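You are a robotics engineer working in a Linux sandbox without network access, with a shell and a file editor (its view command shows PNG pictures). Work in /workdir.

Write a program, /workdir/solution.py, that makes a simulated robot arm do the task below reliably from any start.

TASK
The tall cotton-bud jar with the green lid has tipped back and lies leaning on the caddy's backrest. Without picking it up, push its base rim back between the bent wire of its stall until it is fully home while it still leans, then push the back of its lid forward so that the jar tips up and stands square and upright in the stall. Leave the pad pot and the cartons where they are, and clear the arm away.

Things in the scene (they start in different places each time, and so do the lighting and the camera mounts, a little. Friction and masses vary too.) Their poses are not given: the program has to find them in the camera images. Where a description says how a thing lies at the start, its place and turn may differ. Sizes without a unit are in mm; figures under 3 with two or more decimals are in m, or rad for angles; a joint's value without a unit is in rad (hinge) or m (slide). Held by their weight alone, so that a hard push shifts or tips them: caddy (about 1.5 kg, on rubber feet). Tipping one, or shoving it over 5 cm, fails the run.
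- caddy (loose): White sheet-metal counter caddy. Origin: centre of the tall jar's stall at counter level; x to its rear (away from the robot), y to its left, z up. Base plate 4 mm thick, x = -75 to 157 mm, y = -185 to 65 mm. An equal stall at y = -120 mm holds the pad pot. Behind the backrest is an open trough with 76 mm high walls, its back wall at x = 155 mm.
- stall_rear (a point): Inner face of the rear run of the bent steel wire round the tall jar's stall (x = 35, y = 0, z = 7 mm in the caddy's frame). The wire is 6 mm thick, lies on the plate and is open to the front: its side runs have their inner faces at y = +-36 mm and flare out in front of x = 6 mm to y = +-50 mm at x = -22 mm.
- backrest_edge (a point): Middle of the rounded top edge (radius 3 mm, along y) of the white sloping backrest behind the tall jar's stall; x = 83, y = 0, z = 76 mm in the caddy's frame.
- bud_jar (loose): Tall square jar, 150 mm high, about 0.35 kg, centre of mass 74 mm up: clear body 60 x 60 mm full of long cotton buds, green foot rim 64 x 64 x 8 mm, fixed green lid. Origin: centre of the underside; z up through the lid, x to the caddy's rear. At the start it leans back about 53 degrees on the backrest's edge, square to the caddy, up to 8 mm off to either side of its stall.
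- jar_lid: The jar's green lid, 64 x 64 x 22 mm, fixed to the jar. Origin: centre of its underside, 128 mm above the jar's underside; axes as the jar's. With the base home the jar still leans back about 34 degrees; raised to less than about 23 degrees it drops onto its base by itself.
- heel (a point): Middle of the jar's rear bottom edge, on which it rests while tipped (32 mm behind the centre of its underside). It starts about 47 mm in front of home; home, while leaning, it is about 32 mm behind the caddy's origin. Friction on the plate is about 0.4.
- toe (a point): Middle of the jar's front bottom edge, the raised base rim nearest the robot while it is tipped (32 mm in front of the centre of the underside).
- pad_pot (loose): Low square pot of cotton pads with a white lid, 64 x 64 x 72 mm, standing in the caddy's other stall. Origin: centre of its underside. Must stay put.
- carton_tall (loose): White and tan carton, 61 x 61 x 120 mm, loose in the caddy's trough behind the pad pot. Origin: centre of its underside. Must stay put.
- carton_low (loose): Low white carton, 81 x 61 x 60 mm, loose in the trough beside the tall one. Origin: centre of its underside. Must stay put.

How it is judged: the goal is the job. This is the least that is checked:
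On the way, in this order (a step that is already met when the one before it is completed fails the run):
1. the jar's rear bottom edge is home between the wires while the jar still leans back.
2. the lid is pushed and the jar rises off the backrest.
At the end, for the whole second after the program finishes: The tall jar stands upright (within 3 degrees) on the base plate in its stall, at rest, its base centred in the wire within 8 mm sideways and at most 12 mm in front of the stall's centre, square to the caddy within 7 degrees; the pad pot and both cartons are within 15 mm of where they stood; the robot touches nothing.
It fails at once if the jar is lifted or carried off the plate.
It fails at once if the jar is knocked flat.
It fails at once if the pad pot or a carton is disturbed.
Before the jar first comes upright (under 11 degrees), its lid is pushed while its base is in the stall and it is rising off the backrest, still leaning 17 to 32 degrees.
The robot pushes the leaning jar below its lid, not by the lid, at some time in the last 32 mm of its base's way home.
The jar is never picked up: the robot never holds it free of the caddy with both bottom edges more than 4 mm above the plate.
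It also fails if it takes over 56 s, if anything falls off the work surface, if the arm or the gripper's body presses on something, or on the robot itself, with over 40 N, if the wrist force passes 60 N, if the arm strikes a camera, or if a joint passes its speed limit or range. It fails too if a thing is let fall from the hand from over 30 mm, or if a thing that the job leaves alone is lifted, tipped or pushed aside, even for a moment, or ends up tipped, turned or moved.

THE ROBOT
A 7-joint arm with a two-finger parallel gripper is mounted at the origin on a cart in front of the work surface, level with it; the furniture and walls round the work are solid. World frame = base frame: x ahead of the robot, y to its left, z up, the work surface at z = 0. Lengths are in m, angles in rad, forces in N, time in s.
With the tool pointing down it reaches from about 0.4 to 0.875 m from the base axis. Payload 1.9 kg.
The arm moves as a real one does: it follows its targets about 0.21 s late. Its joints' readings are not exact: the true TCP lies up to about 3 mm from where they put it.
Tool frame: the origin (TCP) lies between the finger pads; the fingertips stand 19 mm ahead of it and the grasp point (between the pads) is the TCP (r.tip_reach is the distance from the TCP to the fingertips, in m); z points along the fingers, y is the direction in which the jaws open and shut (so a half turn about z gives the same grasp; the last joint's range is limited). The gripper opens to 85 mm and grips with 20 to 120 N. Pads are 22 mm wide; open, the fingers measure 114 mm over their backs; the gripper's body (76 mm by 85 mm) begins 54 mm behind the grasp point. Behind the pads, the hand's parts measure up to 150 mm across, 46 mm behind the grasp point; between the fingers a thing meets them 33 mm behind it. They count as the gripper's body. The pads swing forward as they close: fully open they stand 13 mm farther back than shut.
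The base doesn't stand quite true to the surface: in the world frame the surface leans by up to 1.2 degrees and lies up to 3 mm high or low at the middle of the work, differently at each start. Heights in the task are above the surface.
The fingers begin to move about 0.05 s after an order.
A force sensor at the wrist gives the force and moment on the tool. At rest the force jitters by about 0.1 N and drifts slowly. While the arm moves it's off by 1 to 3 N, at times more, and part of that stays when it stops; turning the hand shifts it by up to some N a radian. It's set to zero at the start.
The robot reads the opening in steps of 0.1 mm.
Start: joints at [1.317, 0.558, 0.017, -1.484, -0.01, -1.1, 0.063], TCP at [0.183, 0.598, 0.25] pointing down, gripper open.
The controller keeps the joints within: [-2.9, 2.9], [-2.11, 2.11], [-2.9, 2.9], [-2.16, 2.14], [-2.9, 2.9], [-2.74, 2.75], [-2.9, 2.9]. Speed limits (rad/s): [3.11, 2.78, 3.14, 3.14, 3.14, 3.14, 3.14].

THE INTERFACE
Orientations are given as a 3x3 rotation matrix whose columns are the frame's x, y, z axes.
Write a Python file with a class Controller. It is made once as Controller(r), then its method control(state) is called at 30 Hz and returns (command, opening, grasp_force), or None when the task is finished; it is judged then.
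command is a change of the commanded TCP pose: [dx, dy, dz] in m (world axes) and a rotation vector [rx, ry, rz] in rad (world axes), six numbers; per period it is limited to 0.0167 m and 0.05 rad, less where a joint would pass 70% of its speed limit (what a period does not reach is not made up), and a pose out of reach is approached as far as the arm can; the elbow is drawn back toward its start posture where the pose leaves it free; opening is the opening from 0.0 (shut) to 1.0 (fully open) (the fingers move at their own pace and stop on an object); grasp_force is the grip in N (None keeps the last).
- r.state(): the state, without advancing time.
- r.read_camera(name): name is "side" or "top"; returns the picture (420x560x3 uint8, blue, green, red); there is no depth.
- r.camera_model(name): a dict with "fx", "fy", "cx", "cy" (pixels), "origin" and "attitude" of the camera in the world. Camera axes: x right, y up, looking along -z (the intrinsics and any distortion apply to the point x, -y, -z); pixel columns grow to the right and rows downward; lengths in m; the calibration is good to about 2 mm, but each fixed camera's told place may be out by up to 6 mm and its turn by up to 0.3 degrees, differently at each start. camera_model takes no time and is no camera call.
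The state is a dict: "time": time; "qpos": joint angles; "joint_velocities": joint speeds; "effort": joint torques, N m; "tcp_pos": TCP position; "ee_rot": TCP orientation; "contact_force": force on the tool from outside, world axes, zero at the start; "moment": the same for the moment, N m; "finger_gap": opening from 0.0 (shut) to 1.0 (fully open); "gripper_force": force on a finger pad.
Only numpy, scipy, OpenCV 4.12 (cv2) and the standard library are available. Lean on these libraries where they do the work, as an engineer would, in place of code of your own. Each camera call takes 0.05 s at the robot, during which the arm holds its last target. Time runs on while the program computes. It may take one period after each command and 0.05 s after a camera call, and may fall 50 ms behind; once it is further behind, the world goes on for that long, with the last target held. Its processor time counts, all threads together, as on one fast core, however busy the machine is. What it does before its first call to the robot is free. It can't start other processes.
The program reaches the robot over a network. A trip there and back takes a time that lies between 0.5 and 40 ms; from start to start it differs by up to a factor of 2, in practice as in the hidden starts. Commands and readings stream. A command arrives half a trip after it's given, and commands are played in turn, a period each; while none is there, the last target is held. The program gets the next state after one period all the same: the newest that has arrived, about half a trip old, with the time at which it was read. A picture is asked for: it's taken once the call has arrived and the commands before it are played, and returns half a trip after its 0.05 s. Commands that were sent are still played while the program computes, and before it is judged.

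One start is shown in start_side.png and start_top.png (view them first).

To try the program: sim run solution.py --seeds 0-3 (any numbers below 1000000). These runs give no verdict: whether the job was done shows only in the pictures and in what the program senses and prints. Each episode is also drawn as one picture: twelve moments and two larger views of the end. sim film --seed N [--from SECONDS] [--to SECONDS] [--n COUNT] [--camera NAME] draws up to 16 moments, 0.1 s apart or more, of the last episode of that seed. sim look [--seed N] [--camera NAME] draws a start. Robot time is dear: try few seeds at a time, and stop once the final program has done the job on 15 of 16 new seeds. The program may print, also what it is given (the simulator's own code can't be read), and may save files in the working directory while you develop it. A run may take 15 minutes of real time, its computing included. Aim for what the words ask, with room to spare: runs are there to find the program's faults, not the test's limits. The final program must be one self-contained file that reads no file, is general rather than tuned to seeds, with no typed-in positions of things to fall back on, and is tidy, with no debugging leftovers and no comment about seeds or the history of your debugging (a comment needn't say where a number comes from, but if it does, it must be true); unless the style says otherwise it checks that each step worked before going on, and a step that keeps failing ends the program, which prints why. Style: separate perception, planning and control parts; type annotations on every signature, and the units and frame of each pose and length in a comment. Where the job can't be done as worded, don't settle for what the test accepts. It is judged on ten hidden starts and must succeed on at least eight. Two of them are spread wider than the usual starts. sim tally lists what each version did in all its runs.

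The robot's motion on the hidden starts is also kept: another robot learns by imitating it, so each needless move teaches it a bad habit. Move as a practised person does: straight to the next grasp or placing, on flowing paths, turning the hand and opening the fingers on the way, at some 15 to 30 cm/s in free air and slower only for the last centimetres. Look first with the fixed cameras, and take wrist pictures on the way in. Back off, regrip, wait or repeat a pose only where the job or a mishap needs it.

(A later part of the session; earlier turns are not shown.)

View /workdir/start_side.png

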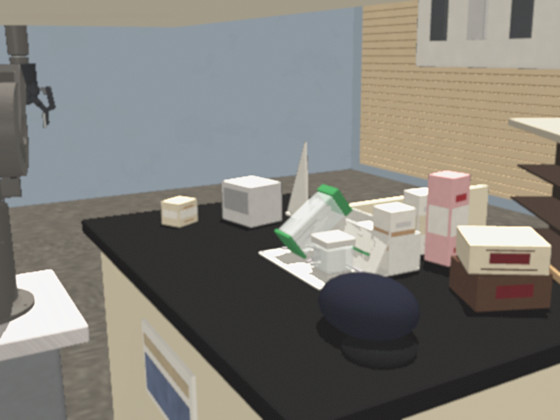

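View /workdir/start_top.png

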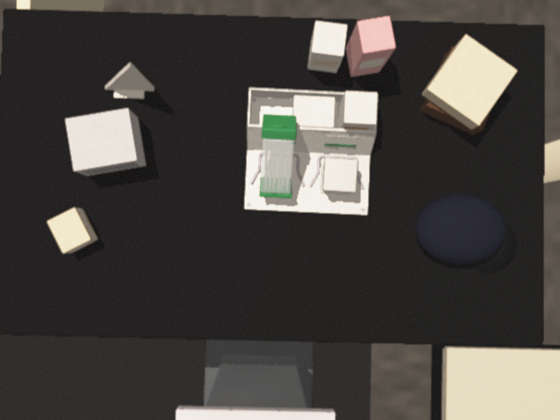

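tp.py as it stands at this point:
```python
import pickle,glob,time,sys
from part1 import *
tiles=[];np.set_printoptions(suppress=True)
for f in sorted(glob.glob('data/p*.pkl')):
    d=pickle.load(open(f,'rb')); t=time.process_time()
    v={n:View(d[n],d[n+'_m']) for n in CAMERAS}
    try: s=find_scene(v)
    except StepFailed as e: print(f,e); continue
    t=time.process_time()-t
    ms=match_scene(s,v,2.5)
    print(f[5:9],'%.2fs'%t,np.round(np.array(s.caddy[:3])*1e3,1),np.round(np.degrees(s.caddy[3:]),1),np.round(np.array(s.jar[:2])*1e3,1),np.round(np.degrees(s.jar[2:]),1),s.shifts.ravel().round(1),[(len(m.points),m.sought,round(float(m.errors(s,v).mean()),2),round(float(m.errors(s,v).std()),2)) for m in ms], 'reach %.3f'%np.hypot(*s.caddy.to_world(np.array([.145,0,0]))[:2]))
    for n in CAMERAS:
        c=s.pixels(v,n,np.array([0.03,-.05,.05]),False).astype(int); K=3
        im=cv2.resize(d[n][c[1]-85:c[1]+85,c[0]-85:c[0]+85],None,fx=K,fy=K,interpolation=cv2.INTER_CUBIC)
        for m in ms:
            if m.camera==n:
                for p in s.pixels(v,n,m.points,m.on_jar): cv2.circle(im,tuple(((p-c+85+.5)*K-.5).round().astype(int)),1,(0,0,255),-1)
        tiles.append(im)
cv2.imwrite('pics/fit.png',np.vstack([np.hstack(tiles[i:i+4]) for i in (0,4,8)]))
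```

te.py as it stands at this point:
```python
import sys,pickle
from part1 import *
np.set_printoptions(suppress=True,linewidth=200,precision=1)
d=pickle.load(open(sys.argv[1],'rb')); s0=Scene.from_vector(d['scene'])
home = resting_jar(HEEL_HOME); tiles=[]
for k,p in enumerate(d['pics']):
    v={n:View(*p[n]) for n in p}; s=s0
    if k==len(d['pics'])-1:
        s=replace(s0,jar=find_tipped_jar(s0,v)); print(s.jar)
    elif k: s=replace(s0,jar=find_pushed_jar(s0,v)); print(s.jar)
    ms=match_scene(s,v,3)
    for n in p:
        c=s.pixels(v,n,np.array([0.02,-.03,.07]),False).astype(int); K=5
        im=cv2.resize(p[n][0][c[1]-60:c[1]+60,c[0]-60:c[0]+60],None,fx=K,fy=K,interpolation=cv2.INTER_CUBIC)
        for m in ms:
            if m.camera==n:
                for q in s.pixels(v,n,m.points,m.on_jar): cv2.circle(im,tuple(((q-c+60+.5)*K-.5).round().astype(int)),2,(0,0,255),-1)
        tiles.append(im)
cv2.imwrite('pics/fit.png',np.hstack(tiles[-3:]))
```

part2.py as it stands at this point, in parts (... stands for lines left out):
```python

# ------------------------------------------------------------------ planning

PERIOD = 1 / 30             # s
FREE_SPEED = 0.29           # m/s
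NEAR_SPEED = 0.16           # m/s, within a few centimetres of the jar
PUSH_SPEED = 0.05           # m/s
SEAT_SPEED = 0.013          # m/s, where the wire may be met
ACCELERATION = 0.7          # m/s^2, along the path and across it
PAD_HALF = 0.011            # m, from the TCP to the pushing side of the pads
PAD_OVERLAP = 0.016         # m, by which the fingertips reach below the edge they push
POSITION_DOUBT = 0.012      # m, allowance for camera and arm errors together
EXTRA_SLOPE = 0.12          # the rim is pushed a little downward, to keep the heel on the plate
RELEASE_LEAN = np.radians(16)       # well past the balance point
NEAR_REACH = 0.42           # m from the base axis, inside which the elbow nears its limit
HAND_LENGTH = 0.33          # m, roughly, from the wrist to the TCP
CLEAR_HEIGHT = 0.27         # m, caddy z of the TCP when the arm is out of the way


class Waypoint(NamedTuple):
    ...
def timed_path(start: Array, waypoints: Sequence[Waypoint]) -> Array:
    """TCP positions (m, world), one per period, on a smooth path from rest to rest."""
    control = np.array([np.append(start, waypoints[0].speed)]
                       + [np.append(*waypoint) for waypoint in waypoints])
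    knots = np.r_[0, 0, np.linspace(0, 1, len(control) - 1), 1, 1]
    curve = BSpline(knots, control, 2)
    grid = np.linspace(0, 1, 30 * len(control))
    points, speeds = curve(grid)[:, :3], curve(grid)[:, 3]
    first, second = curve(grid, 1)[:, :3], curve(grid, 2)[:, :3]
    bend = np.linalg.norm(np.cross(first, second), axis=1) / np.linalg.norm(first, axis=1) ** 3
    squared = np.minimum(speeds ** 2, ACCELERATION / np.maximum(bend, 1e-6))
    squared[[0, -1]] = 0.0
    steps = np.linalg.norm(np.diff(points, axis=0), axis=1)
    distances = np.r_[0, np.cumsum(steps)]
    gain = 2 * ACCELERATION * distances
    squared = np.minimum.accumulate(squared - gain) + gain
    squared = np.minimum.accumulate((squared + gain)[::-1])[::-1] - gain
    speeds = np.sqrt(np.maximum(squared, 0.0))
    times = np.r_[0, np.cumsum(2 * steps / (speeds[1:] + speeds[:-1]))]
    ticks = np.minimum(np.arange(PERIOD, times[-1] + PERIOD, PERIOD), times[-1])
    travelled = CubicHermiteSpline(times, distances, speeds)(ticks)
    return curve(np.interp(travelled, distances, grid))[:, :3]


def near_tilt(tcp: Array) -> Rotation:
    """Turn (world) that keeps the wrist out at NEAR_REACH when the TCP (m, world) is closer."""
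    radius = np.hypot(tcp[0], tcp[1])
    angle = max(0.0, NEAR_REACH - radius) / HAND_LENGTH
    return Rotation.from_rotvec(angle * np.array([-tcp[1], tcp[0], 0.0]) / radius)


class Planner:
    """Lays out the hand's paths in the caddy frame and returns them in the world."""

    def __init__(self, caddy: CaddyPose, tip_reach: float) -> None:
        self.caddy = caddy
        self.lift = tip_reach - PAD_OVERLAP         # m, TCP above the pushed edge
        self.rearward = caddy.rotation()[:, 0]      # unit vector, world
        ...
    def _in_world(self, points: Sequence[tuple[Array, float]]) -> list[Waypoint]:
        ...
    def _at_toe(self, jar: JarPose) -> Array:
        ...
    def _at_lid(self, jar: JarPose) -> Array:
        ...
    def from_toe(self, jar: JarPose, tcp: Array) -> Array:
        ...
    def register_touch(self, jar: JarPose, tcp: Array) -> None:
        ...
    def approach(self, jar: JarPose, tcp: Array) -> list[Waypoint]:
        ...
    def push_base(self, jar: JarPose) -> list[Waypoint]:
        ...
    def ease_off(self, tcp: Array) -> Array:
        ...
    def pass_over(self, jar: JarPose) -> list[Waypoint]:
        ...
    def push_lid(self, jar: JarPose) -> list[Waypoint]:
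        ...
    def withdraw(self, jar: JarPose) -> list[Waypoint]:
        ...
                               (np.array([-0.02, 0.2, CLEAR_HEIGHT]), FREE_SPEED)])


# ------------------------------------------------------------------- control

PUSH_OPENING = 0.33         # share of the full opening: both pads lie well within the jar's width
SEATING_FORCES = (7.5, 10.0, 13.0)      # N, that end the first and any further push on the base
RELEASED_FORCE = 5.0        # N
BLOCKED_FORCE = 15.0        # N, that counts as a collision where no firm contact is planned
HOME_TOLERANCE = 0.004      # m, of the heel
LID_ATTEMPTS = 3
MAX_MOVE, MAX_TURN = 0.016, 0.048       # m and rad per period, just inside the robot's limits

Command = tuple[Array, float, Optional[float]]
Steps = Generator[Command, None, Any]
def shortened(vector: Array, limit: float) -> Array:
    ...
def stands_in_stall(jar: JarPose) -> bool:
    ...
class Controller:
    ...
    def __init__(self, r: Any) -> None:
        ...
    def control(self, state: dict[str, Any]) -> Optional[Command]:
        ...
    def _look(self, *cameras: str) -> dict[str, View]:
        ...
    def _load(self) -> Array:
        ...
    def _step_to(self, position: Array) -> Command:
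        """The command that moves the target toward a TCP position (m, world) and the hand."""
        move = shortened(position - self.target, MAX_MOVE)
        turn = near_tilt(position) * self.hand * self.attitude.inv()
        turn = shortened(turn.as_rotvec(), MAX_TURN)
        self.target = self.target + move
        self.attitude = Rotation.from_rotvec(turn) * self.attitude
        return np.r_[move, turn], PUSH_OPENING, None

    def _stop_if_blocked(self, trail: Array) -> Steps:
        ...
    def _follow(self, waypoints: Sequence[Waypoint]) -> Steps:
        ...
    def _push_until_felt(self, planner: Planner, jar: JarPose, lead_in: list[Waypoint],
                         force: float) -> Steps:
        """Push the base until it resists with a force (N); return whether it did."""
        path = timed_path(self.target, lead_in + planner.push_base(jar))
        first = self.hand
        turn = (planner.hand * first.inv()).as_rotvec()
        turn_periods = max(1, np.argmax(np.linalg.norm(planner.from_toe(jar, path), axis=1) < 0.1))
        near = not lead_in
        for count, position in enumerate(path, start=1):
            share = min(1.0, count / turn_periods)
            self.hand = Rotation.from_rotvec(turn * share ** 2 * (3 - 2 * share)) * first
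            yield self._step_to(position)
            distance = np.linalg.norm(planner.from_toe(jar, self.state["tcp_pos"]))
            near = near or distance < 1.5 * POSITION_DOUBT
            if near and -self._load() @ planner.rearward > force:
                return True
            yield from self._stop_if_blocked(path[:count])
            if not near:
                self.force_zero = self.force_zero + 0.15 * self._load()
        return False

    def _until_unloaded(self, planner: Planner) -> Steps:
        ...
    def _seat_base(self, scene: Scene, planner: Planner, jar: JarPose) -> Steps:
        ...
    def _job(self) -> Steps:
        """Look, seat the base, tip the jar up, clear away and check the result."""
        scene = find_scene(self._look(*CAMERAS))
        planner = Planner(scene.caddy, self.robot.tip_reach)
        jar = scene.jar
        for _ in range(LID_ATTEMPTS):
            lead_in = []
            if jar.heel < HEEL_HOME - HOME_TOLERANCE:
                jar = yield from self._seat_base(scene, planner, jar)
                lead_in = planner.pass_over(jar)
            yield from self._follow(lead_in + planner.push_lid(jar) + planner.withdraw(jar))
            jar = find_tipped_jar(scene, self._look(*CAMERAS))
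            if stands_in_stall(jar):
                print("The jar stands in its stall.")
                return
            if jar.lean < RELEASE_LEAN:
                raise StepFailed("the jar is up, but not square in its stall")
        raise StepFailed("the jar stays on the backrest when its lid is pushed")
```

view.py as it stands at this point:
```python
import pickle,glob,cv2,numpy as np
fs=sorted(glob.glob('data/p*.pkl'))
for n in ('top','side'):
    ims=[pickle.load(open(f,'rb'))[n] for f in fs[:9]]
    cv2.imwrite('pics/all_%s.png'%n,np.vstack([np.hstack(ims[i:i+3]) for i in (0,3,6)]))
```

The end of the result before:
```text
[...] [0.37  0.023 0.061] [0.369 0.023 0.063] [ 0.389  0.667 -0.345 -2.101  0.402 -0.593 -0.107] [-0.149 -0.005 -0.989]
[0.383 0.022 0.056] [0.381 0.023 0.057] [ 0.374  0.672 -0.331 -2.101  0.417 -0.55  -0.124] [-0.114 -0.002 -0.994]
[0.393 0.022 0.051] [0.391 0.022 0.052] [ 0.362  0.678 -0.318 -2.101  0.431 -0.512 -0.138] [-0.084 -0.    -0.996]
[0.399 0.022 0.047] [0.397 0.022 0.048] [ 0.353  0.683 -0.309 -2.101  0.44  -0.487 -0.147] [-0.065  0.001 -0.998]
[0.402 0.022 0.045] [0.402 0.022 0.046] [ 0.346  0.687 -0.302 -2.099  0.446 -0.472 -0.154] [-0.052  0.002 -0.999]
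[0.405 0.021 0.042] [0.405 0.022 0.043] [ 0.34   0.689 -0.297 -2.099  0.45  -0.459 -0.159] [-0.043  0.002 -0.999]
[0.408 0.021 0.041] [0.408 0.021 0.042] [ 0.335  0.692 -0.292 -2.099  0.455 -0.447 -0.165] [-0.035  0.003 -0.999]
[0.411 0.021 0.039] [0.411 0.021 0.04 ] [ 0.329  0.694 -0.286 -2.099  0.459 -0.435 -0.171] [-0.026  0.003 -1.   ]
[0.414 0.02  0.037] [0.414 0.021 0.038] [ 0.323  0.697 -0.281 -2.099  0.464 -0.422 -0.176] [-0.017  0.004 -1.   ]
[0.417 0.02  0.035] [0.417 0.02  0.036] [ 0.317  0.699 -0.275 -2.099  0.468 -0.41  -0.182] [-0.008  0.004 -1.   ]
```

```bash
cd /workdir; python3 - <<'E'
s=open('part2.py').read()
s=s.replace('''                print("The jar stands in its stall.")
''','''                x, y, _ = 1000 * jar.to_caddy(LID_CENTRE)
                print(f"The jar stands in its stall: x {x:+.1f} mm, y {y:+.1f} mm off centre, "
                      f"turned {np.degrees(jar.turn):+.1f} degrees.")
''')
s=s.replace('"""The command that moves the target toward a TCP position (m, world) and the hand."""','"""The command toward a TCP position (m, world) and the wanted attitude of the hand."""')
s=s.replace("RELEASED_FORCE = 5.0        # N\n","RELEASED_FORCE = 5.0        # N, below which the pads are coming off the toe\n")
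s=s.replace("PUSH_SPEED = 0.05           # m/s\n","PUSH_SPEED = 0.05           # m/s, in contact\n").replace("FREE_SPEED = 0.29           # m/s\n","FREE_SPEED = 0.29           # m/s, in free air\n")
s=s.replace("# well past the balance point","# rad, well past the balance point")
s=s.replace('''            if not near:
                self.force_zero''','''            if not near:
                # The sensor's offset wanders as the arm moves: track it while nothing is touched.
                self.force_zero''')
s=s.replace('''    squared[[0, -1]] = 0.0
''','''    squared[[0, -1]] = 0.0
    # Cap the squared speed by what can be gained from the start and shed before the end.
''')
s=s.replace('''    """Lays out the hand's paths in the caddy frame and returns them in the world."""''','''    """Lays out the hand's paths, with offsets in m along the caddy's axes, as world waypoints."""''')
open('part2.py','w').write(s)
E
cat part1.py part2.py > solution.py; awk 'length>100' solution.py; cat > ts.py <<'E'
import pickle,glob
from solution import *
rng=np.random.default_rng(0); worst=0
for f in sorted(glob.glob('data/p*.pkl')):
    d=pickle.load(open(f,'rb')); s0=find_scene({n:View(d[n],d[n+'_m']) for n in CAMERAS}); out=[]
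    for g,tint,rot in ((.45,0,0),(.7,.12,0),(1.3,.08,0),(1,0,25),(1,0,-25),(1,.05,0),(1,.05,0)):
        v={}
        for n in CAMERAS:
            im=np.clip(d[n]*g*(1+tint*rng.uniform(-1,1,3))+rng.normal(0,3,d[n].shape),0,255).astype(np.uint8); m=dict(d[n+'_m'])
            if rot: 
                R=Rotation.from_euler('z',rot,degrees=True).as_matrix(); c=np.array(s0.caddy[:3]); m['origin']=R@(m['origin']-c)+c; m['attitude']=R@m['attitude']
            if tint==.05: m['origin']=m['origin']+rng.choice([-1,1],3)*.004
            v[n]=View(im,m)
        try: s=find_scene(v); out.append('%.1f/%.1f/%.1f'%(1e3*np.linalg.norm(np.array(s.caddy[:3])-s0.caddy[:3]),np.degrees(s.caddy.yaw-s0.caddy.yaw)-rot,1e3*(s.jar.side-s0.jar.side)))
        except StepFailed as e: out.append(str(e))
    print(out)
E
python3 ts.py; cat solution.py
```

```text
['0.5/-0.1/-0.4', '0.6/0.0/-0.5', '1.5/-0.2/0.1', '0.4/0.0/-0.2', '0.3/-0.0/0.0', '3.2/-0.2/-0.2', '4.8/-0.0/-0.4']
['0.9/-0.1/-0.2', '0.5/0.1/-0.1', '0.5/-0.3/-0.7', '0.2/-0.0/-0.0', '0.4/0.1/-0.5', '6.4/-0.2/-0.2', '5.0/-0.0/-0.4']
['1.2/0.1/0.1', '0.7/0.3/0.1', '0.3/-0.1/0.2', '0.1/0.0/-0.1', '0.2/-0.0/0.0', '3.7/-0.0/-0.2', '6.1/0.2/-0.4']
['0.8/-0.0/-0.9', '0.5/-0.1/0.6', '0.8/-0.4/-1.1', '0.2/0.1/-0.1', '0.2/0.0/-0.2', '5.5/-0.3/0.2', '6.4/-0.1/0.3']
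['0.3/-0.1/0.2', '0.5/-0.1/-0.0', '0.7/-0.5/0.1', '0.5/-0.1/0.2', '0.2/-0.0/0.4', '5.9/-0.1/0.1', '5.1/-0.2/-0.2']
['0.5/0.0/0.0', '1.0/0.0/0.3', '1.7/-0.2/-0.7', '0.7/0.0/0.2', '0.9/0.1/0.1', '2.9/-0.1/0.1', '2.3/-0.2/0.4']
['1.1/-0.3/0.1', '0.6/-0.0/-0.4', '0.4/-0.6/-0.4', '0.4/0.0/-0.4', '0.4/0.0/-0.2', '3.3/-0.3/-0.1', '5.0/-0.2/0.4']
['0.8/0.1/-0.6', 'the jar does not fit the top picture', '0.9/-0.3/0.6', '0.5/-0.1/-0.6', '0.6/-0.0/-0.5', '7.4/0.3/-0.6', '6.0/-0.2/-0.2']
['0.5/0.0/-0.1', '0.2/-0.1/0.1', '0.4/-0.4/0.3', '0.1/-0.1/-0.1', '0.4/-0.0/-0.1', '5.7/-0.1/-0.3', '6.5/-0.1/0.1']
['0.5/0.1/-0.8', '0.3/-0.0/0.0', '0.5/-0.2/-0.3', '0.2/0.1/0.2', '0.2/0.1/0.2', '2.7/-0.1/-0.2', '6.0/0.0/0.0']
"""Stand the leaning cotton-bud jar up in its stall with two pushes.

The hand points down with its jaws a little apart, so that the sides of the two
pads form a straight, two-point pusher. It slides the jar's base rim home until
it feels the wire, passes over the jar and draws the lid forward until the jar
drops onto its base.

Units are m, rad, s and N; picture positions are (column, row) in px. Frames:
  world  the robot's base: x ahead, y left, z up.
  caddy  centre of the jar's stall at counter level: x to the rear, y left, z up.
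  jar    centre of the jar's underside: z through the lid, x to the rear.
"""
from __future__ import annotations

from dataclasses import dataclass, replace
from itertools import product
from typing import Any, Generator, NamedTuple, Optional, Sequence

import cv2
import numpy as np
from scipy.interpolate import BSpline, CubicHermiteSpline
from scipy.optimize import least_squares
from scipy.spatial.transform import Rotation

Array = np.ndarray


class StepFailed(Exception):
    """A step of the job did not work and cannot be put right."""


# ------------------------------------------------------------------ geometry

PLATE_TOP = 0.004                           # m, caddy z
PLATE_FRONT, PLATE_REAR = -0.075, 0.157     # m, caddy x
PLATE_RIGHT, PLATE_LEFT = -0.185, 0.065     # m, caddy y
BACKREST_X, WALL_TOP = 0.083, 0.076         # m, caddy x and z of the backrest's edge
BACKREST_RADIUS = 0.003                     # m
HEEL_START, HEEL_HOME = -0.015, 0.032       # m, caddy x of the heel
JAR_HALF, BODY_HALF = 0.032, 0.030          # m, half widths of rim or lid, and of the body
RIM_TOP, LID_BOTTOM, LID_TOP = 0.008, 0.128, 0.150      # m, jar z

# Points of the jar: m, jar frame.
HEEL = np.array([JAR_HALF, 0.0, 0.0])
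TOE = np.array([-JAR_HALF, 0.0, 0.0])
LID_BACK = np.array([JAR_HALF, 0.0, LID_TOP])
LID_FRONT = np.array([-JAR_HALF, 0.0, LID_TOP])
LID_CENTRE = np.array([0.0, 0.0, (LID_BOTTOM + LID_TOP) / 2])
LID_CORNERS = np.array(list(product((-JAR_HALF, JAR_HALF), (-JAR_HALF, JAR_HALF),
                                    (LID_BOTTOM, LID_TOP))))


class CaddyPose(NamedTuple):
    """The caddy in the world: origin (m) and turns about the world's x, y and z (rad)."""
    x: float
    y: float
    z: float
    roll: float
    pitch: float
    yaw: float

    def rotation(self) -> Array:
        """The caddy's axes in the world, as columns."""
        return Rotation.from_euler("xyz", self[3:]).as_matrix()

    def to_world(self, points: Array) -> Array:
        """Caddy-frame points (m) in the world (m)."""
        return points @ self.rotation().T + self[:3]

    def from_world(self, points: Array) -> Array:
        """World points (m) in the caddy frame (m)."""
        return (points - self[:3]) @ self.rotation()


class JarPose(NamedTuple):
    """The jar with its heel on the plate, in the caddy frame."""
    heel: float     # m, x of the heel
    side: float     # m, y of the heel
    turn: float     # rad, about z
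    lean: float     # rad, backward from upright

    def to_caddy(self, points: Array) -> Array:
        """Jar-frame points (m) in the caddy frame (m)."""
        rotation = Rotation.from_euler("yz", (self.lean, self.turn)).as_matrix()
        return (points - HEEL) @ rotation.T + (self.heel, self.side, PLATE_TOP)


def resting_jar(heel: float, side: float = 0.0) -> JarPose:
    """The jar lying square on the backrest with its heel at caddy x = heel, y = side (m)."""
    run, rise = BACKREST_X - heel, WALL_TOP - PLATE_TOP
    gap = BACKREST_RADIUS - (JAR_HALF - BODY_HALF)
    lean = np.arctan2(run, rise) - np.arcsin(gap / np.hypot(run, rise))
    return JarPose(heel, side, 0.0, float(lean))


# ---------------------------------------------------------------- perception

CAMERAS = ("top", "side")
LINEAR_LIGHT = (255 * np.linspace(0, 1, 256) ** 2.2).astype(np.float32)
GREEN_SHARE = 0.35          # least share of the lid's green light that exceeds its red and blue
EDGE_CONTRAST = 2.0         # least slope of a usable edge, grey levels per px
GREEN_INSET = 0.4           # px, by which green outlines are found too far in
EDGE_SIGMA = 1.0            # px
SHIFT_SIGMA = 2.5           # px, picture shift due to a camera's calibration error
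HEIGHT_SIGMA = 0.0025       # m, height of the counter
TILT_SIGMA = 0.01           # rad, tilt of the counter

# Stretches of the caddy's outline seen from above, anticlockwise: m, caddy frame.
CADDY_OUTLINE = np.array([
    [(PLATE_FRONT, PLATE_LEFT, PLATE_TOP), (PLATE_FRONT, PLATE_RIGHT, PLATE_TOP)],
    [(PLATE_FRONT, PLATE_RIGHT, PLATE_TOP), (0.03, PLATE_RIGHT, PLATE_TOP)],
    [(PLATE_REAR, -0.08, WALL_TOP), (PLATE_REAR, PLATE_LEFT, WALL_TOP)],
    [(0.03, PLATE_LEFT, PLATE_TOP), (PLATE_FRONT, PLATE_LEFT, PLATE_TOP)]])
# The outline of the rim's raised front face, in the same sense: m, jar frame.
TOE_OUTLINE = np.array([
    [(-JAR_HALF, JAR_HALF, RIM_TOP), (-JAR_HALF, JAR_HALF, 0.0)],
    [(-JAR_HALF, JAR_HALF, 0.0), (-JAR_HALF, -JAR_HALF, 0.0)],
    [(-JAR_HALF, -JAR_HALF, 0.0), (-JAR_HALF, -JAR_HALF, RIM_TOP)]])


class View:
    """One picture with the model of the camera that took it."""

    def __init__(self, picture: Array, model: dict[str, Any]) -> None:
        colour = cv2.LUT(picture, LINEAR_LIGHT)
        self.bright = cv2.cvtColor(colour, cv2.COLOR_BGR2GRAY)
        self.green = colour[..., 1] - np.maximum(colour[..., 0], colour[..., 2])
        self.green_mask = self.green > GREEN_SHARE * colour[..., 1] + 2.0
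        self.origin = np.asarray(model["origin"], float)            # m, world
        self.axes = np.asarray(model["attitude"], float) * (1, -1, -1)
        self.focal = np.array([model["fx"], model["fy"]])           # px
        self.centre = np.array([model["cx"], model["cy"]])          # px

    def project(self, points: Array) -> Array:
        """Picture positions (px) of world points (m)."""
        local = (points - self.origin) @ self.axes
        return local[..., :2] / local[..., 2:] * self.focal + self.centre

    def point_at_height(self, pixel: Array, height: float) -> Array:
        """The world point (m) seen at a pixel, given its world z (m)."""
        ray = self.axes @ np.append((pixel - self.centre) / self.focal, 1.0)
        return self.origin + ray * (height - self.origin[2]) / ray[2]

    def lid_blob(self) -> Array:
        """Centre (px) of the largest green patch that is compact enough to be the lid."""
        mask = cv2.morphologyEx(self.green_mask.astype(np.uint8), cv2.MORPH_OPEN,
                                np.ones((5, 5), np.uint8))
        count, _, stats, centres = cv2.connectedComponentsWithStats(mask)
        if count < 2:
            raise StepFailed("the green lid is not in view")
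        return centres[1 + np.argmax(stats[1:, cv2.CC_STAT_AREA])]


@dataclass(frozen=True)
class Scene:
    """All that is known from the pictures."""
    caddy: CaddyPose
    jar: JarPose
    shifts: Array       # px, a row per camera: where things appear less where its model says

    def vector(self) -> Array:
        """The scene as 14 numbers: caddy pose, jar pose and picture shifts."""
        return np.concatenate([self.caddy, self.jar, self.shifts.ravel()])

    @staticmethod
    def from_vector(values: Array) -> Scene:
        """The inverse of vector()."""
        return Scene(CaddyPose(*values[:6]), JarPose(*values[6:10]), values[10:].reshape(2, 2))

    def pixels(self, views: dict[str, View], camera: str, points: Array, on_jar: bool) -> Array:
        """Picture positions (px) of points (m) given in the jar or the caddy frame."""
        world = self.caddy.to_world(self.jar.to_caddy(points) if on_jar else points)
        return views[camera].project(world) + self.shifts[CAMERAS.index(camera)]


# Which entries of Scene.vector() a fit may change.
ALL_FREE = tuple(range(14))
LOOSE_FREE = (0, 1, 5, 6, 7, 8, 9)      # the jar, and the caddy's place on the counter
SLIDE_FREE = (6, 9)                     # the jar's heel and lean


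class EdgeMatch(NamedTuple):
    """Model points on an outline and where that outline was found in a picture."""
    camera: str
    on_jar: bool
    points: Array       # m, jar frame if on_jar, else caddy frame
    found: Array        # px
    normals: Array      # outward unit vectors in the picture
    sought: int         # how many points were looked for

    def errors(self, scene: Scene, views: dict[str, View]) -> Array:
        """Distances (px) across the outline from the model to the picture."""
        model = scene.pixels(views, self.camera, self.points, self.on_jar)
        return np.sum((model - self.found) * self.normals, axis=1)


def sample(image: Array, pixels: Array) -> Array:
    """Interpolated image values at a two-dimensional array of positions (px)."""
    return cv2.remap(image, pixels.astype(np.float32), None, cv2.INTER_LINEAR)


def outline_points(scene: Scene, views: dict[str, View], camera: str, edges: Array,
                   on_jar: bool) -> tuple[Array, Array, Array]:
    """Points along anticlockwise edges: in their own frame (m), in px, and outward normals."""
    ends = scene.pixels(views, camera, edges.reshape(-1, 3), on_jar).reshape(-1, 2, 2)
    points, normals = [], []
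    for (first, last), along in zip(edges, ends[:, 1] - ends[:, 0]):
        length = np.linalg.norm(along)
        shares = np.linspace(0.2, 0.8, int(np.clip(length / 3, 3, 12)))
        points.append(first + np.outer(shares, last - first))
        normals.append(np.tile(np.array([-along[1], along[0]]) / length, (len(shares), 1)))
    stacked = np.vstack(points)
    return stacked, scene.pixels(views, camera, stacked, on_jar), np.vstack(normals)


def outline_contrast(scene: Scene, views: dict[str, View], camera: str, edges: Array,
                     on_jar: bool, widths: Sequence[float]) -> float:
    """Mean green (jar) or brightness (caddy) at some widths (px) inside edges, less outside."""
    _, pixels, normals = outline_points(scene, views, camera, edges, on_jar)
    image = views[camera].green if on_jar else views[camera].bright
    across = np.multiply.outer(widths, normals)
    return float(np.mean(sample(image, pixels - across) - sample(image, pixels + across)))


def match_edges(scene: Scene, views: dict[str, View], camera: str, edges: Array,
                on_jar: bool, reach: float) -> EdgeMatch:
    """Find where green (jar) or brightness (caddy) drops, within reach (px) of the edges."""
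    points, pixels, normals = outline_points(scene, views, camera, edges, on_jar)
    step = 0.25
    offsets = np.arange(-reach, reach + step / 2, step)
    line = pixels[:, None] + offsets[:, None] * normals[:, None]
    image = views[camera].green if on_jar else views[camera].bright
    drop = (sample(image, line - normals[:, None]) - sample(image, line + normals[:, None])) / 2
    best = drop.argmax(axis=1)
    usable = (drop.max(axis=1) > EDGE_CONTRAST) & (best > 0) & (best < len(offsets) - 1)
    found = line[np.arange(len(line)), best] + (GREEN_INSET if on_jar else 0.0) * normals
    return EdgeMatch(camera, on_jar, points[usable], found[usable], normals[usable], len(points))


def lid_silhouette(scene: Scene, views: dict[str, View], camera: str) -> Array:
    """The lid's outline, anticlockwise, less the edges behind the jar's body: m, jar frame."""
    corners = scene.pixels(views, camera, LID_CORNERS, True).astype(np.float32)
    hull = LID_CORNERS[cv2.convexHull(corners, clockwise=True, returnPoints=False).ravel()]
    edges = np.stack([hull, np.roll(hull, -1, axis=0)], axis=1)
    middles = edges.mean(axis=1)
    places = scene.caddy.to_world(scene.jar.to_caddy(middles))
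    outward = scene.caddy.to_world(scene.jar.to_caddy(middles * (2, 2, 1))) - places
    facing = np.sum(outward * (views[camera].origin - places), axis=1) > 0
    return edges[facing | (middles[:, 2] > LID_BOTTOM)]


def match_scene(scene: Scene, views: dict[str, View], reach: float) -> list[EdgeMatch]:
    """Match the lid's outline in each view and, from above, the caddy and a raised toe."""
    matches = [match_edges(scene, views, camera, lid_silhouette(scene, views, camera), True, reach)
               for camera in views]
    if "top" in views:
        matches.append(match_edges(scene, views, "top", CADDY_OUTLINE, False, reach))
        if scene.jar.lean > np.radians(25):
            matches.append(match_edges(scene, views, "top", TOE_OUTLINE, True, reach))
    return matches


def fit_scene(scene: Scene, views: dict[str, View], free: Sequence[int], resting: bool,
              reaches: Sequence[float]) -> Scene:
    """Fit the free entries of the scene to the pictures, narrowing the search (px) in turn."""
    values, chosen = scene.vector(), list(free)

    def residuals(trial: Array, matches: list[EdgeMatch], scale: float) -> Array:
        values[chosen] = trial
        guess = Scene.from_vector(values)
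        edges = np.concatenate([match.errors(guess, views) for match in matches]) / EDGE_SIGMA
        off_backrest = guess.jar.lean - resting_jar(guess.jar.heel).lean if resting else 0.0
        priors = [guess.caddy.z / HEIGHT_SIGMA, guess.caddy.roll / TILT_SIGMA,
                  guess.caddy.pitch / TILT_SIGMA, off_backrest / 0.003]
        # Only the edges get a robust loss: the priors have no outliers.
        robust = edges / (1 + (edges / scale) ** 2) ** 0.25
        return np.concatenate([robust, priors, guess.shifts.ravel() / SHIFT_SIGMA])

    for reach in reaches:
        matches = match_scene(scene, views, reach)
        values[chosen] = least_squares(residuals, values[chosen], args=(matches, reach / 3),
                                       method="lm", x_scale="jac", ftol=1e-4).x
        scene = Scene.from_vector(values.copy())
    for match in match_scene(scene, views, reaches[-1]):
        if np.sum(np.abs(match.errors(scene, views)) < 1.2) < 0.4 * match.sought:
< truncated lines 296-357 >
...16         # m, by which the fingertips reach below the edge they push
POSITION_DOUBT = 0.012      # m, allowance for camera and arm errors together
EXTRA_SLOPE = 0.12          # the rim is pushed a little downward, to keep the heel on the plate
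RELEASE_LEAN = np.radians(16)       # rad, well past the balance point
NEAR_REACH = 0.42           # m from the base axis, inside which the elbow nears its limit
HAND_LENGTH = 0.33          # m, roughly, from the wrist to the TCP
CLEAR_HEIGHT = 0.27         # m, caddy z of the TCP when the arm is out of the way


class Waypoint(NamedTuple):
    """A control point of a path: the path rounds it off, unless it is the first or last."""
    position: Array     # m, world, of the TCP
    speed: float        # m/s


def timed_path(start: Array, waypoints: Sequence[Waypoint]) -> Array:
    """TCP positions (m, world), one per period, on a smooth path from rest to rest."""
    control = np.array([np.append(start, waypoints[0].speed)]
                       + [np.append(*waypoint) for waypoint in waypoints])
    knots = np.r_[0, 0, np.linspace(0, 1, len(control) - 1), 1, 1]
    curve = BSpline(knots, control, 2)
    grid = np.linspace(0, 1, 30 * len(control))
    points, speeds = curve(grid)[:, :3], curve(grid)[:, 3]
    first, second = curve(grid, 1)[:, :3], curve(grid, 2)[:, :3]
    bend = np.linalg.norm(np.cross(first, second), axis=1) / np.linalg.norm(first, axis=1) ** 3
    squared = np.minimum(speeds ** 2, ACCELERATION / np.maximum(bend, 1e-6))
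    squared[[0, -1]] = 0.0
    # Cap the squared speed by what can be gained from the start and shed before the end.
    steps = np.linalg.norm(np.diff(points, axis=0), axis=1)
    distances = np.r_[0, np.cumsum(steps)]
    gain = 2 * ACCELERATION * distances
    squared = np.minimum.accumulate(squared - gain) + gain
    squared = np.minimum.accumulate((squared + gain)[::-1])[::-1] - gain
    speeds = np.sqrt(np.maximum(squared, 0.0))
    times = np.r_[0, np.cumsum(2 * steps / (speeds[1:] + speeds[:-1]))]
    ticks = np.minimum(np.arange(PERIOD, times[-1] + PERIOD, PERIOD), times[-1])
    travelled = CubicHermiteSpline(times, distances, speeds)(ticks)
    return curve(np.interp(travelled, distances, grid))[:, :3]


def near_tilt(tcp: Array) -> Rotation:
    """Turn (world) that keeps the wrist out at NEAR_REACH when the TCP (m, world) is closer."""
    radius = np.hypot(tcp[0], tcp[1])
    angle = max(0.0, NEAR_REACH - radius) / HAND_LENGTH
    return Rotation.from_rotvec(angle * np.array([-tcp[1], tcp[0], 0.0]) / radius)


class Planner:
    """Lays out the hand's paths, with offsets in m along the caddy's axes, as world waypoints."""

    def __init__(self, caddy: CaddyPose, tip_reach: float) -> None:
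        self.caddy = caddy
        self.lift = tip_reach - PAD_OVERLAP         # m, TCP above the pushed edge
        self.rearward = caddy.rotation()[:, 0]      # unit vector, world
        # The hand in the world: fingers down, jaws across the stall.
        self.hand = Rotation.from_matrix(caddy.rotation() @ np.diag([1.0, -1.0, -1.0]))

    def _in_world(self, points: Sequence[tuple[Array, float]]) -> list[Waypoint]:
        """Waypoints from pairs of a TCP position (m, caddy frame) and a speed (m/s)."""
        return [Waypoint(self.caddy.to_world(point), speed) for point, speed in points]

    def _at_toe(self, jar: JarPose) -> Array:
        """TCP (m, caddy frame) with the pads against the toe."""
        return jar.to_caddy(TOE) + (-PAD_HALF, 0.0, self.lift)

    def _at_lid(self, jar: JarPose) -> Array:
        """TCP (m, caddy frame) with the pads against the back of the lid."""
        return jar.to_caddy(LID_BACK) + (PAD_HALF, 0.0, self.lift)

    def from_toe(self, jar: JarPose, tcp: Array) -> Array:
        """Offset (m, caddy axes) of a TCP (m, world) from where the pads touch the toe."""
        return self.caddy.from_world(tcp) - self._at_toe(jar)

    def register_touch(self, jar: JarPose, tcp: Array) -> None:
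        """Correct the caddy's depth from a TCP (m, world) at which the pads touched the toe."""
        error = np.clip(self.from_toe(jar, tcp)[0], -POSITION_DOUBT, POSITION_DOUBT)
        x, y, z = self.caddy[:3] + error * self.rearward
        self.caddy = self.caddy._replace(x=x, y=y, z=z)

    def approach(self, jar: JarPose, tcp: Array) -> list[Waypoint]:
        """From a high TCP (m, world), swing round the arm's base and down in front of the toe."""
        ahead = self.caddy.to_world(self._at_toe(jar) + (-0.05, 0.0, 0.024))
        bend = ahead + (tcp - ahead) * (0.25, 0.25, 0.8)
        bend[:2] *= max(1.0, np.hypot(*ahead[:2]) / np.hypot(*bend[:2]))
        return [Waypoint(bend, FREE_SPEED), Waypoint(ahead, NEAR_SPEED)]

    def push_base(self, jar: JarPose) -> list[Waypoint]:
        """Follow the toe as the jar slides home, steering it to the middle, and a bit beyond."""
        heels = np.linspace(min(jar.heel, HEEL_HOME - 0.008), HEEL_HOME, 7)
        sides = jar.side * np.clip(np.linspace(1.0, -0.4, len(heels)), 0.0, 1.0)
        track = np.array([self._at_toe(resting_jar(*place)) for place in zip(heels, sides)])
        track[:, 2] -= EXTRA_SLOPE * (track[:, 0] - track[:, 0].mean())
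        track = np.vstack([track[0] + POSITION_DOUBT * np.array([-1.0, 0.0, 0.35]), track,
                           track[-1] + POSITION_DOUBT * np.array([1.0, 0.0, -0.6])])
        to_go = track[-2, 0] - track[:, 0]
        speeds = np.interp(to_go, (0.007, 0.018), (SEAT_SPEED, PUSH_SPEED))
        return self._in_world(list(zip(track, speeds)))

    def ease_off(self, tcp: Array) -> Array:
        """Two targets (m, world) that back the pads off from a TCP (m, world) pressing the toe."""
        return tcp - np.outer((0.006, 0.012), self.rearward)

    def pass_over(self, jar: JarPose) -> list[Waypoint]:
        """From the toe up along the jar's front and over its lid."""
        return self._in_world([(self._at_toe(jar) + (-0.019, 0.0, 0.022), NEAR_SPEED),
                               (jar.to_caddy(LID_FRONT) + (-0.045, 0.0, 0.05), FREE_SPEED)])

    def push_lid(self, jar: JarPose) -> list[Waypoint]:
        """Drop behind the lid and follow its back edge round the heel, past the balance."""
        arc = [self._at_lid(jar._replace(lean=lean))
               for lean in np.linspace(jar.lean, RELEASE_LEAN, 5)]
        over = jar.to_caddy(LID_FRONT)[2] + 0.045
        return self._in_world([(np.array([arc[0][0] + 0.025, arc[0][1], over]), FREE_SPEED),
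                               (arc[0] + (0.022, 0.0, -0.003), 2 * PUSH_SPEED),
                               (arc[0] + (0.006, 0.0, -0.002), PUSH_SPEED)]
                              + [(point, PUSH_SPEED) for point in arc])

    def withdraw(self, jar: JarPose) -> list[Waypoint]:
        """Rise from where the lid was let go, curving aside out of the top camera's way."""
        release = self._at_lid(jar._replace(lean=RELEASE_LEAN))
        return self._in_world([(release + (-0.003, 0.0, 0.025), NEAR_SPEED),
                               (np.array([release[0] - 0.01, 0.04, CLEAR_HEIGHT]), FREE_SPEED),
                               (np.array([-0.02, 0.2, CLEAR_HEIGHT]), FREE_SPEED)])


# ------------------------------------------------------------------- control

PUSH_OPENING = 0.33         # share of the full opening: both pads lie well within the jar's width
SEATING_FORCES = (7.5, 10.0, 13.0)      # N, that end the first and any further push on the base
RELEASED_FORCE = 5.0        # N, below which the pads are coming off the toe
BLOCKED_FORCE = 15.0        # N, that counts as a collision where no firm contact is planned
HOME_TOLERANCE = 0.004      # m, of the heel
LID_ATTEMPTS = 3
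MAX_MOVE, MAX_TURN = 0.016, 0.048       # m and rad per period, just inside the robot's limits

Command = tuple[Array, float, Optional[float]]
Steps = Generator[Command, None, Any]


def shortened(vector: Array, limit: float) -> Array:
    """The vector, scaled down if it is longer than the limit."""
    return vector * limit / max(limit, float(np.linalg.norm(vector)))


def stands_in_stall(jar: JarPose) -> bool:
    """Whether the jar is square, centred and leaning less than it would if perched on a wire."""
    x, y, _ = jar.to_caddy(LID_CENTRE)
    return bool(abs(jar.lean) < np.radians(4) and abs(jar.turn) < np.radians(6)
                and abs(x) < 0.01 and abs(y) < 0.007)


class Controller:
    """Runs the job one period at a time and checks each step before the next."""

    def __init__(self, r: Any) -> None:
        self.robot = r
        self.state: dict[str, Any] = r.state()
        self.target = np.array(self.state["tcp_pos"], float)        # m, world, commanded TCP
        self.attitude = Rotation.from_matrix(self.state["ee_rot"])  # world, commanded
        self.hand = self.attitude                                   # world, wanted, before tilt
        self.force_zero = np.array(self.state["contact_force"])     # N, world, reading when free
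        self.steps = self._job()

    def control(self, state: dict[str, Any]) -> Optional[Command]:
        """The next command, or None once the job is done or given up."""
        self.state = state
        try:
            return next(self.steps, None)
        except StepFailed as failure:
            print(f"Giving up: {failure}.")
            return None

    def _look(self, *cameras: str) -> dict[str, View]:
        """Fresh pictures from the named cameras."""
        return {name: View(self.robot.read_camera(name), self.robot.camera_model(name))
                for name in cameras}

    def _load(self) -> Array:
        """The force on the hand (N, world), less the sensor's offset."""
        return self.state["contact_force"] - self.force_zero

    def _step_to(self, position: Array) -> Command:
        """The command toward a TCP position (m, world) and the wanted attitude of the hand."""
        move = shortened(position - self.target, MAX_MOVE)
        turn = near_tilt(position) * self.hand * self.attitude.inv()
        turn = shortened(turn.as_rotvec(), MAX_TURN)
        self.target = self.target + move
        self.attitude = Rotation.from_rotvec(turn) * self.attitude
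        return np.r_[move, turn], PUSH_OPENING, None

    def _stop_if_blocked(self, trail: Array) -> Steps:
        """On a collision, go back along the last of the targets given (m, world) and give up."""
        if np.linalg.norm(self._load()) > BLOCKED_FORCE:
            for position in trail[:-16:-1]:
                yield self._step_to(position)
            raise StepFailed("the hand ran into something")

    def _follow(self, waypoints: Sequence[Waypoint]) -> Steps:
        """Follow a path on which only light contact is expected, and let the arm catch up."""
        path = timed_path(self.target, waypoints)
        path = np.vstack([path, np.tile(path[-1], (6, 1))])
        for count, position in enumerate(path, start=1):
            yield self._step_to(position)
            yield from self._stop_if_blocked(path[:count])

    def _push_until_felt(self, planner: Planner, jar: JarPose, lead_in: list[Waypoint],
                         force: float) -> Steps:
        """Push the base until it resists with a force (N); return whether it did."""
        path = timed_path(self.target, lead_in + planner.push_base(jar))
        first = self.hand
        turn = (planner.hand * first.inv()).as_rotvec()
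        turn_periods = max(1, np.argmax(np.linalg.norm(planner.from_toe(jar, path), axis=1) < 0.1))
        near = not lead_in
        for count, position in enumerate(path, start=1):
            share = min(1.0, count / turn_periods)
            self.hand = Rotation.from_rotvec(turn * share ** 2 * (3 - 2 * share)) * first
            yield self._step_to(position)
            distance = np.linalg.norm(planner.from_toe(jar, self.state["tcp_pos"]))
            near = near or distance < 1.5 * POSITION_DOUBT
            if near and -self._load() @ planner.rearward > force:
                return True
            yield from self._stop_if_blocked(path[:count])
            if not near:
                # The sensor's offset wanders as the arm moves: track it while nothing is touched.
                self.force_zero = self.force_zero + 0.15 * self._load()
        return False

    def _until_unloaded(self, planner: Planner) -> Steps:
        """Let the lagging arm come off the toe, so that rising pads cannot drag the jar up."""
        for _ in range(round(1.0 / PERIOD)):
            if -self._load() @ planner.rearward < RELEASED_FORCE:
                return
            yield self._step_to(self.target)
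        raise StepFailed("the pads do not come free of the jar")

    def _seat_base(self, scene: Scene, planner: Planner, jar: JarPose) -> Steps:
        """Slide the leaning jar home, confirm it by feel and by sight, and return its pose."""
        home = resting_jar(HEEL_HOME)
        lead_in = planner.approach(jar, self.target)
        for force in SEATING_FORCES:
            felt = yield from self._push_until_felt(planner, jar, lead_in, force)
            stop = np.array(self.state["tcp_pos"])
            for position in planner.ease_off(stop):
                yield self._step_to(position)
            try:
                jar = find_pushed_jar(scene, self._look("side"))
            except StepFailed:
                # The hand can hide the lid; a firm stop at the expected depth must then do.
                if not felt or abs(planner.from_toe(home, stop)[0]) > POSITION_DOUBT:
                    raise
                jar = home
            planner.register_touch(jar, stop)
            yield from self._until_unloaded(planner)
            if felt and jar.heel > HEEL_HOME - HOME_TOLERANCE:
                return home
            lead_in = []
        raise StepFailed("the jar's base does not go home")

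    def _job(self) -> Steps:
        """Look, seat the base, tip the jar up, clear away and check the result."""
        scene = find_scene(self._look(*CAMERAS))
        planner = Planner(scene.caddy, self.robot.tip_reach)
        jar = scene.jar
        for _ in range(LID_ATTEMPTS):
            lead_in = []
            if jar.heel < HEEL_HOME - HOME_TOLERANCE:
                jar = yield from self._seat_base(scene, planner, jar)
                lead_in = planner.pass_over(jar)
            yield from self._follow(lead_in + planner.push_lid(jar) + planner.withdraw(jar))
            jar = find_tipped_jar(scene, self._look(*CAMERAS))
            if stands_in_stall(jar):
                x, y, _ = 1000 * jar.to_caddy(LID_CENTRE)
                print(f"The jar stands in its stall: x {x:+.1f} mm, y {y:+.1f} mm off centre, "
                      f"turned {np.degrees(jar.turn):+.1f} degrees.")
                return
            if jar.lean < RELEASE_LEAN:
                raise StepFailed("the jar is up, but not square in its stall")
        raise StepFailed("the jar stays on the backrest when its lid is pushed")
```

```bash
cd /workdir; python3 - <<'E'
s=open('part1.py').read()
s=s.replace('''class View:''','''def green_cast(colour: Array) -> float:
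    """Factor, at least 1, by which the lighting lifts the green of pale things."""
    blue, green, red = colour[::4, ::4].reshape(-1, 3).T + 1.0
    paleness = np.minimum(blue, red)
    pale = paleness >= 0.5 * np.percentile(paleness, 99)
    return max(1.0, float(np.percentile((green / np.maximum(blue, red))[pale], 75)))


class View:''')
s=s.replace("LINEAR_LIGHT)\n        self.bright","LINEAR_LIGHT)\n        colour[..., 1] /= green_cast(colour)\n        self.bright")
s=s.replace("LINEAR_LIGHT = (","# Look-up table that undoes the pictures' gamma.\nLINEAR_LIGHT = (")
s=s.replace("TILT_SIGMA = 0.01           # rad, tilt of the counter\n","TILT_SIGMA = 0.01           # rad, tilt of the counter\nLEAN_SIGMA = 0.003          # rad, lean of a jar that lies on the backrest\nINLIER_ERROR = 1.2          # px, within which a point of an outline counts as fitted\nINLIER_SHARE = 0.4          # least share of each outline that must be fitted\n")
s=s.replace("off_backrest / 0.003","off_backrest / LEAN_SIGMA").replace("< 1.2) < 0.4 * match.sought","< INLIER_ERROR) < INLIER_SHARE * match.sought")
open('part1.py','w').write(s)
E
cat part1.py part2.py > solution.py; cat part1.py part2.py tail.py > dev.py; awk 'length>100' solution.py; sed -i 's/(.7,.12,0),/(.7,.12,0),(.9,.12,0),(.8,.12,0),/' ts.py; python3 ts.py; python3 tp.py | cut -c1-100
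python3 - <<'E'
import pickle
from solution import *
for f in ('1395','1666','1646','1396','1511'):
    d=pickle.load(open('logs/r_%s.pkl'%f,'rb')); s=Scene.from_vector(d['scene']); p=[p for p in d['pics'] if len(p)==1][-1]['side']
    v={'side':View(*p)}; c=replace(s,jar=resting_jar(.032)).pixels(v,'side',LID_CORNERS,True); out=[]
    for k in np.arange(0,.9,.1):
        im=p[0].copy(); im[:,:int(c[:,0].min()+k*np.ptp(c[:,0]))]=40
        try: out.append(round(float(find_pushed_jar(s,{'side':View(im,p[1])}).heel*1e3),1))
        except StepFailed: out.append('x')
    print(out)
E
python3 te.py logs/r_1395.pkl
```

View /workdir/pics/fit.png

```text
['0.5/-0.1/-0.4', '0.6/0.0/-0.5', '0.1/0.0/-0.2', '0.8/0.1/-0.3', '1.5/-0.2/-0.1', '0.3/0.0/-0.3', '0.2/0.0/-0.2', '6.6/0.1/-0.3', '3.4/0.0/-0.3']
['0.4/-0.0/-0.0', '0.3/0.0/-0.3', '0.3/0.1/0.4', '0.5/0.0/-0.2', '0.4/-0.5/-0.4', '0.6/0.0/-0.5', '0.4/0.1/-0.3', '6.1/0.2/0.1', '4.6/0.1/0.8']
['1.3/0.0/0.8', '0.6/0.0/-0.1', '0.2/0.1/-0.2', '0.2/-0.0/-0.1', '0.3/-0.1/-0.5', '0.4/0.2/0.0', '0.5/-0.0/-0.0', '3.9/0.2/-0.0', '3.5/0.2/-0.3']
['0.6/-0.1/-0.4', '0.5/0.0/-0.2', '0.2/0.0/0.0', '0.2/-0.0/-0.7', '1.4/-0.4/-0.8', '0.2/-0.0/-0.1', '0.4/-0.0/-0.3', '5.3/0.0/-0.5', '6.1/-0.3/0.0']
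['0.5/0.1/-0.2', '0.1/-0.1/0.0', '0.1/-0.0/0.1', '0.8/-0.0/-0.5', '1.4/-0.7/0.1', '0.1/0.0/0.1', '0.1/-0.0/0.2', '6.7/-0.1/0.2', '4.9/0.2/-0.5']
['0.2/-0.0/-0.3', '0.7/0.0/0.0', '0.2/0.0/0.2', '1.1/0.0/0.0', '0.4/-0.2/-0.1', '0.8/-0.0/0.3', '0.3/0.1/-0.2', '5.5/-0.1/0.2', '1.4/-0.2/0.3']
['0.5/-0.0/0.5', '0.5/-0.1/-0.3', '0.8/-0.1/-0.3', '0.3/0.0/0.2', '0.8/-0.5/-0.1', '0.2/-0.0/0.1', '0.6/0.0/-0.0', '4.6/0.1/0.0', '4.3/-0.2/0.2']
['0.8/0.1/0.1', '0.5/0.1/-0.6', '0.1/-0.1/-0.1', '0.3/-0.0/0.3', '1.4/-0.3/0.3', '0.7/0.0/-0.7', '0.6/-0.1/-0.1', '6.6/0.0/-0.7', '6.4/-0.1/0.1']
['0.3/-0.1/-0.0', '0.5/-0.1/-0.1', '0.4/0.0/0.2', '0.8/-0.1/-0.1', '0.3/-0.3/0.3', '0.4/-0.1/0.0', '0.1/-0.0/-0.1', '1.8/0.2/-0.4', '2.4/0.2/0.2']
['0.6/0.1/-0.6', '0.1/-0.0/0.3', '0.1/-0.0/0.2', '0.4/0.1/-0.2', '0.5/-0.2/-0.5', '0.4/-0.0/0.2', '0.1/-0.0/0.0', '1.9/0.1/0.3', '4.5/0.1/-0.2']
p000 0.08s [596.7  96.   -0.6] [ 0.1  0.8 17.6] [-15.2  -1.4] [ 0.2 53.4] [-1.3  2.8  2.8  2. ] [(38
p001 0.08s [594.6   1.2   1.6] [ -0.    0.5 -20.1] [-15.2   6.1] [ 0.5 53.3] [-0.  -0.6 -1.4  0.9] [
p002 0.08s [525.6 -51.9  -1. ] [-0.2 -0.2  3.3] [-15.2  -1.3] [-0.2 53.2] [-0.  -0.5 -0.2  2. ] [(38
p003 0.08s [618.1  40.1   1.1] [  0.2   0.3 -16.4] [-14.5   3.1] [-0.  53.1] [ 0.6 -0.8 -1.8 -1.9] [
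p004 0.08s [492.9  16.7  -0.5] [ 0.3  0.1 -8.5] [-14.4  -3.4] [-0.5 53.1] [ 0.3  0.1 -0.9 -2.4] [(39
p005 0.07s [613.7 -80.3  -0.4] [ -0.1   0.5 -17.2] [-14.8  -1.5] [ 0.3 53.2] [-0.4  2.1  1.2 -0.7] [
p006 0.07s [503.2 -42.8   2.5] [-0.1  0.7 -5. ] [-15.3   2.2] [ 0.1 53.4] [ 0.6  1.1 -0.4 -2.3] [(37
p007 0.08s [576.6 -35.2   0.2] [  0.2  -0.1 -10.8] [-15.3   4.6] [-0.6 53.3] [ 0.6 -1.4 -2.  -1. ] [
p008 0.08s [598.8 -31.4  -0.4] [-0.   0.6 10.8] [-14.6   6.8] [ 0.3 53.2] [ 1.4 -1.9 -3.2  1.5] [(37
p009 0.08s [497.4  33.9   0.2] [-0.1  0.6 11.2] [-15.3  -2.1] [ 0.3 53.4] [-0.2  1.3  0.9  1.4] [(38
[31.7, 31.1, 32.3, 32.3, 32.3, 32.0, 32.5, 32.4, 'x']
[31.2, 30.9, 32.4, 32.5, 32.7, 32.6, 32.4, 32.5, 'x']
[30.9, 31.2, 32.7, 32.8, 33.2, 33.2, 33.2, 33.8, 'x']
[32.7, 32.3, 33.6, 33.9, 33.9, 33.9, 33.9, 34.0, 'x']
[34.1, 34.3, 35.3, 35.1, 35.3, 34.9, 35.0, 35.1, 'x']
JarPose(heel=np.float64(0.03167150520224255), side=np.float64(0.0), turn=np.float64(0.0), lean=np.float64(0.6083996560869849))
JarPose(heel=np.float64(0.03431643218928903), side=np.float64(-0.0002779831644797484), turn=np.float64(0.0428023719109692), lean=np.float64(-0.006459000736430468))
```

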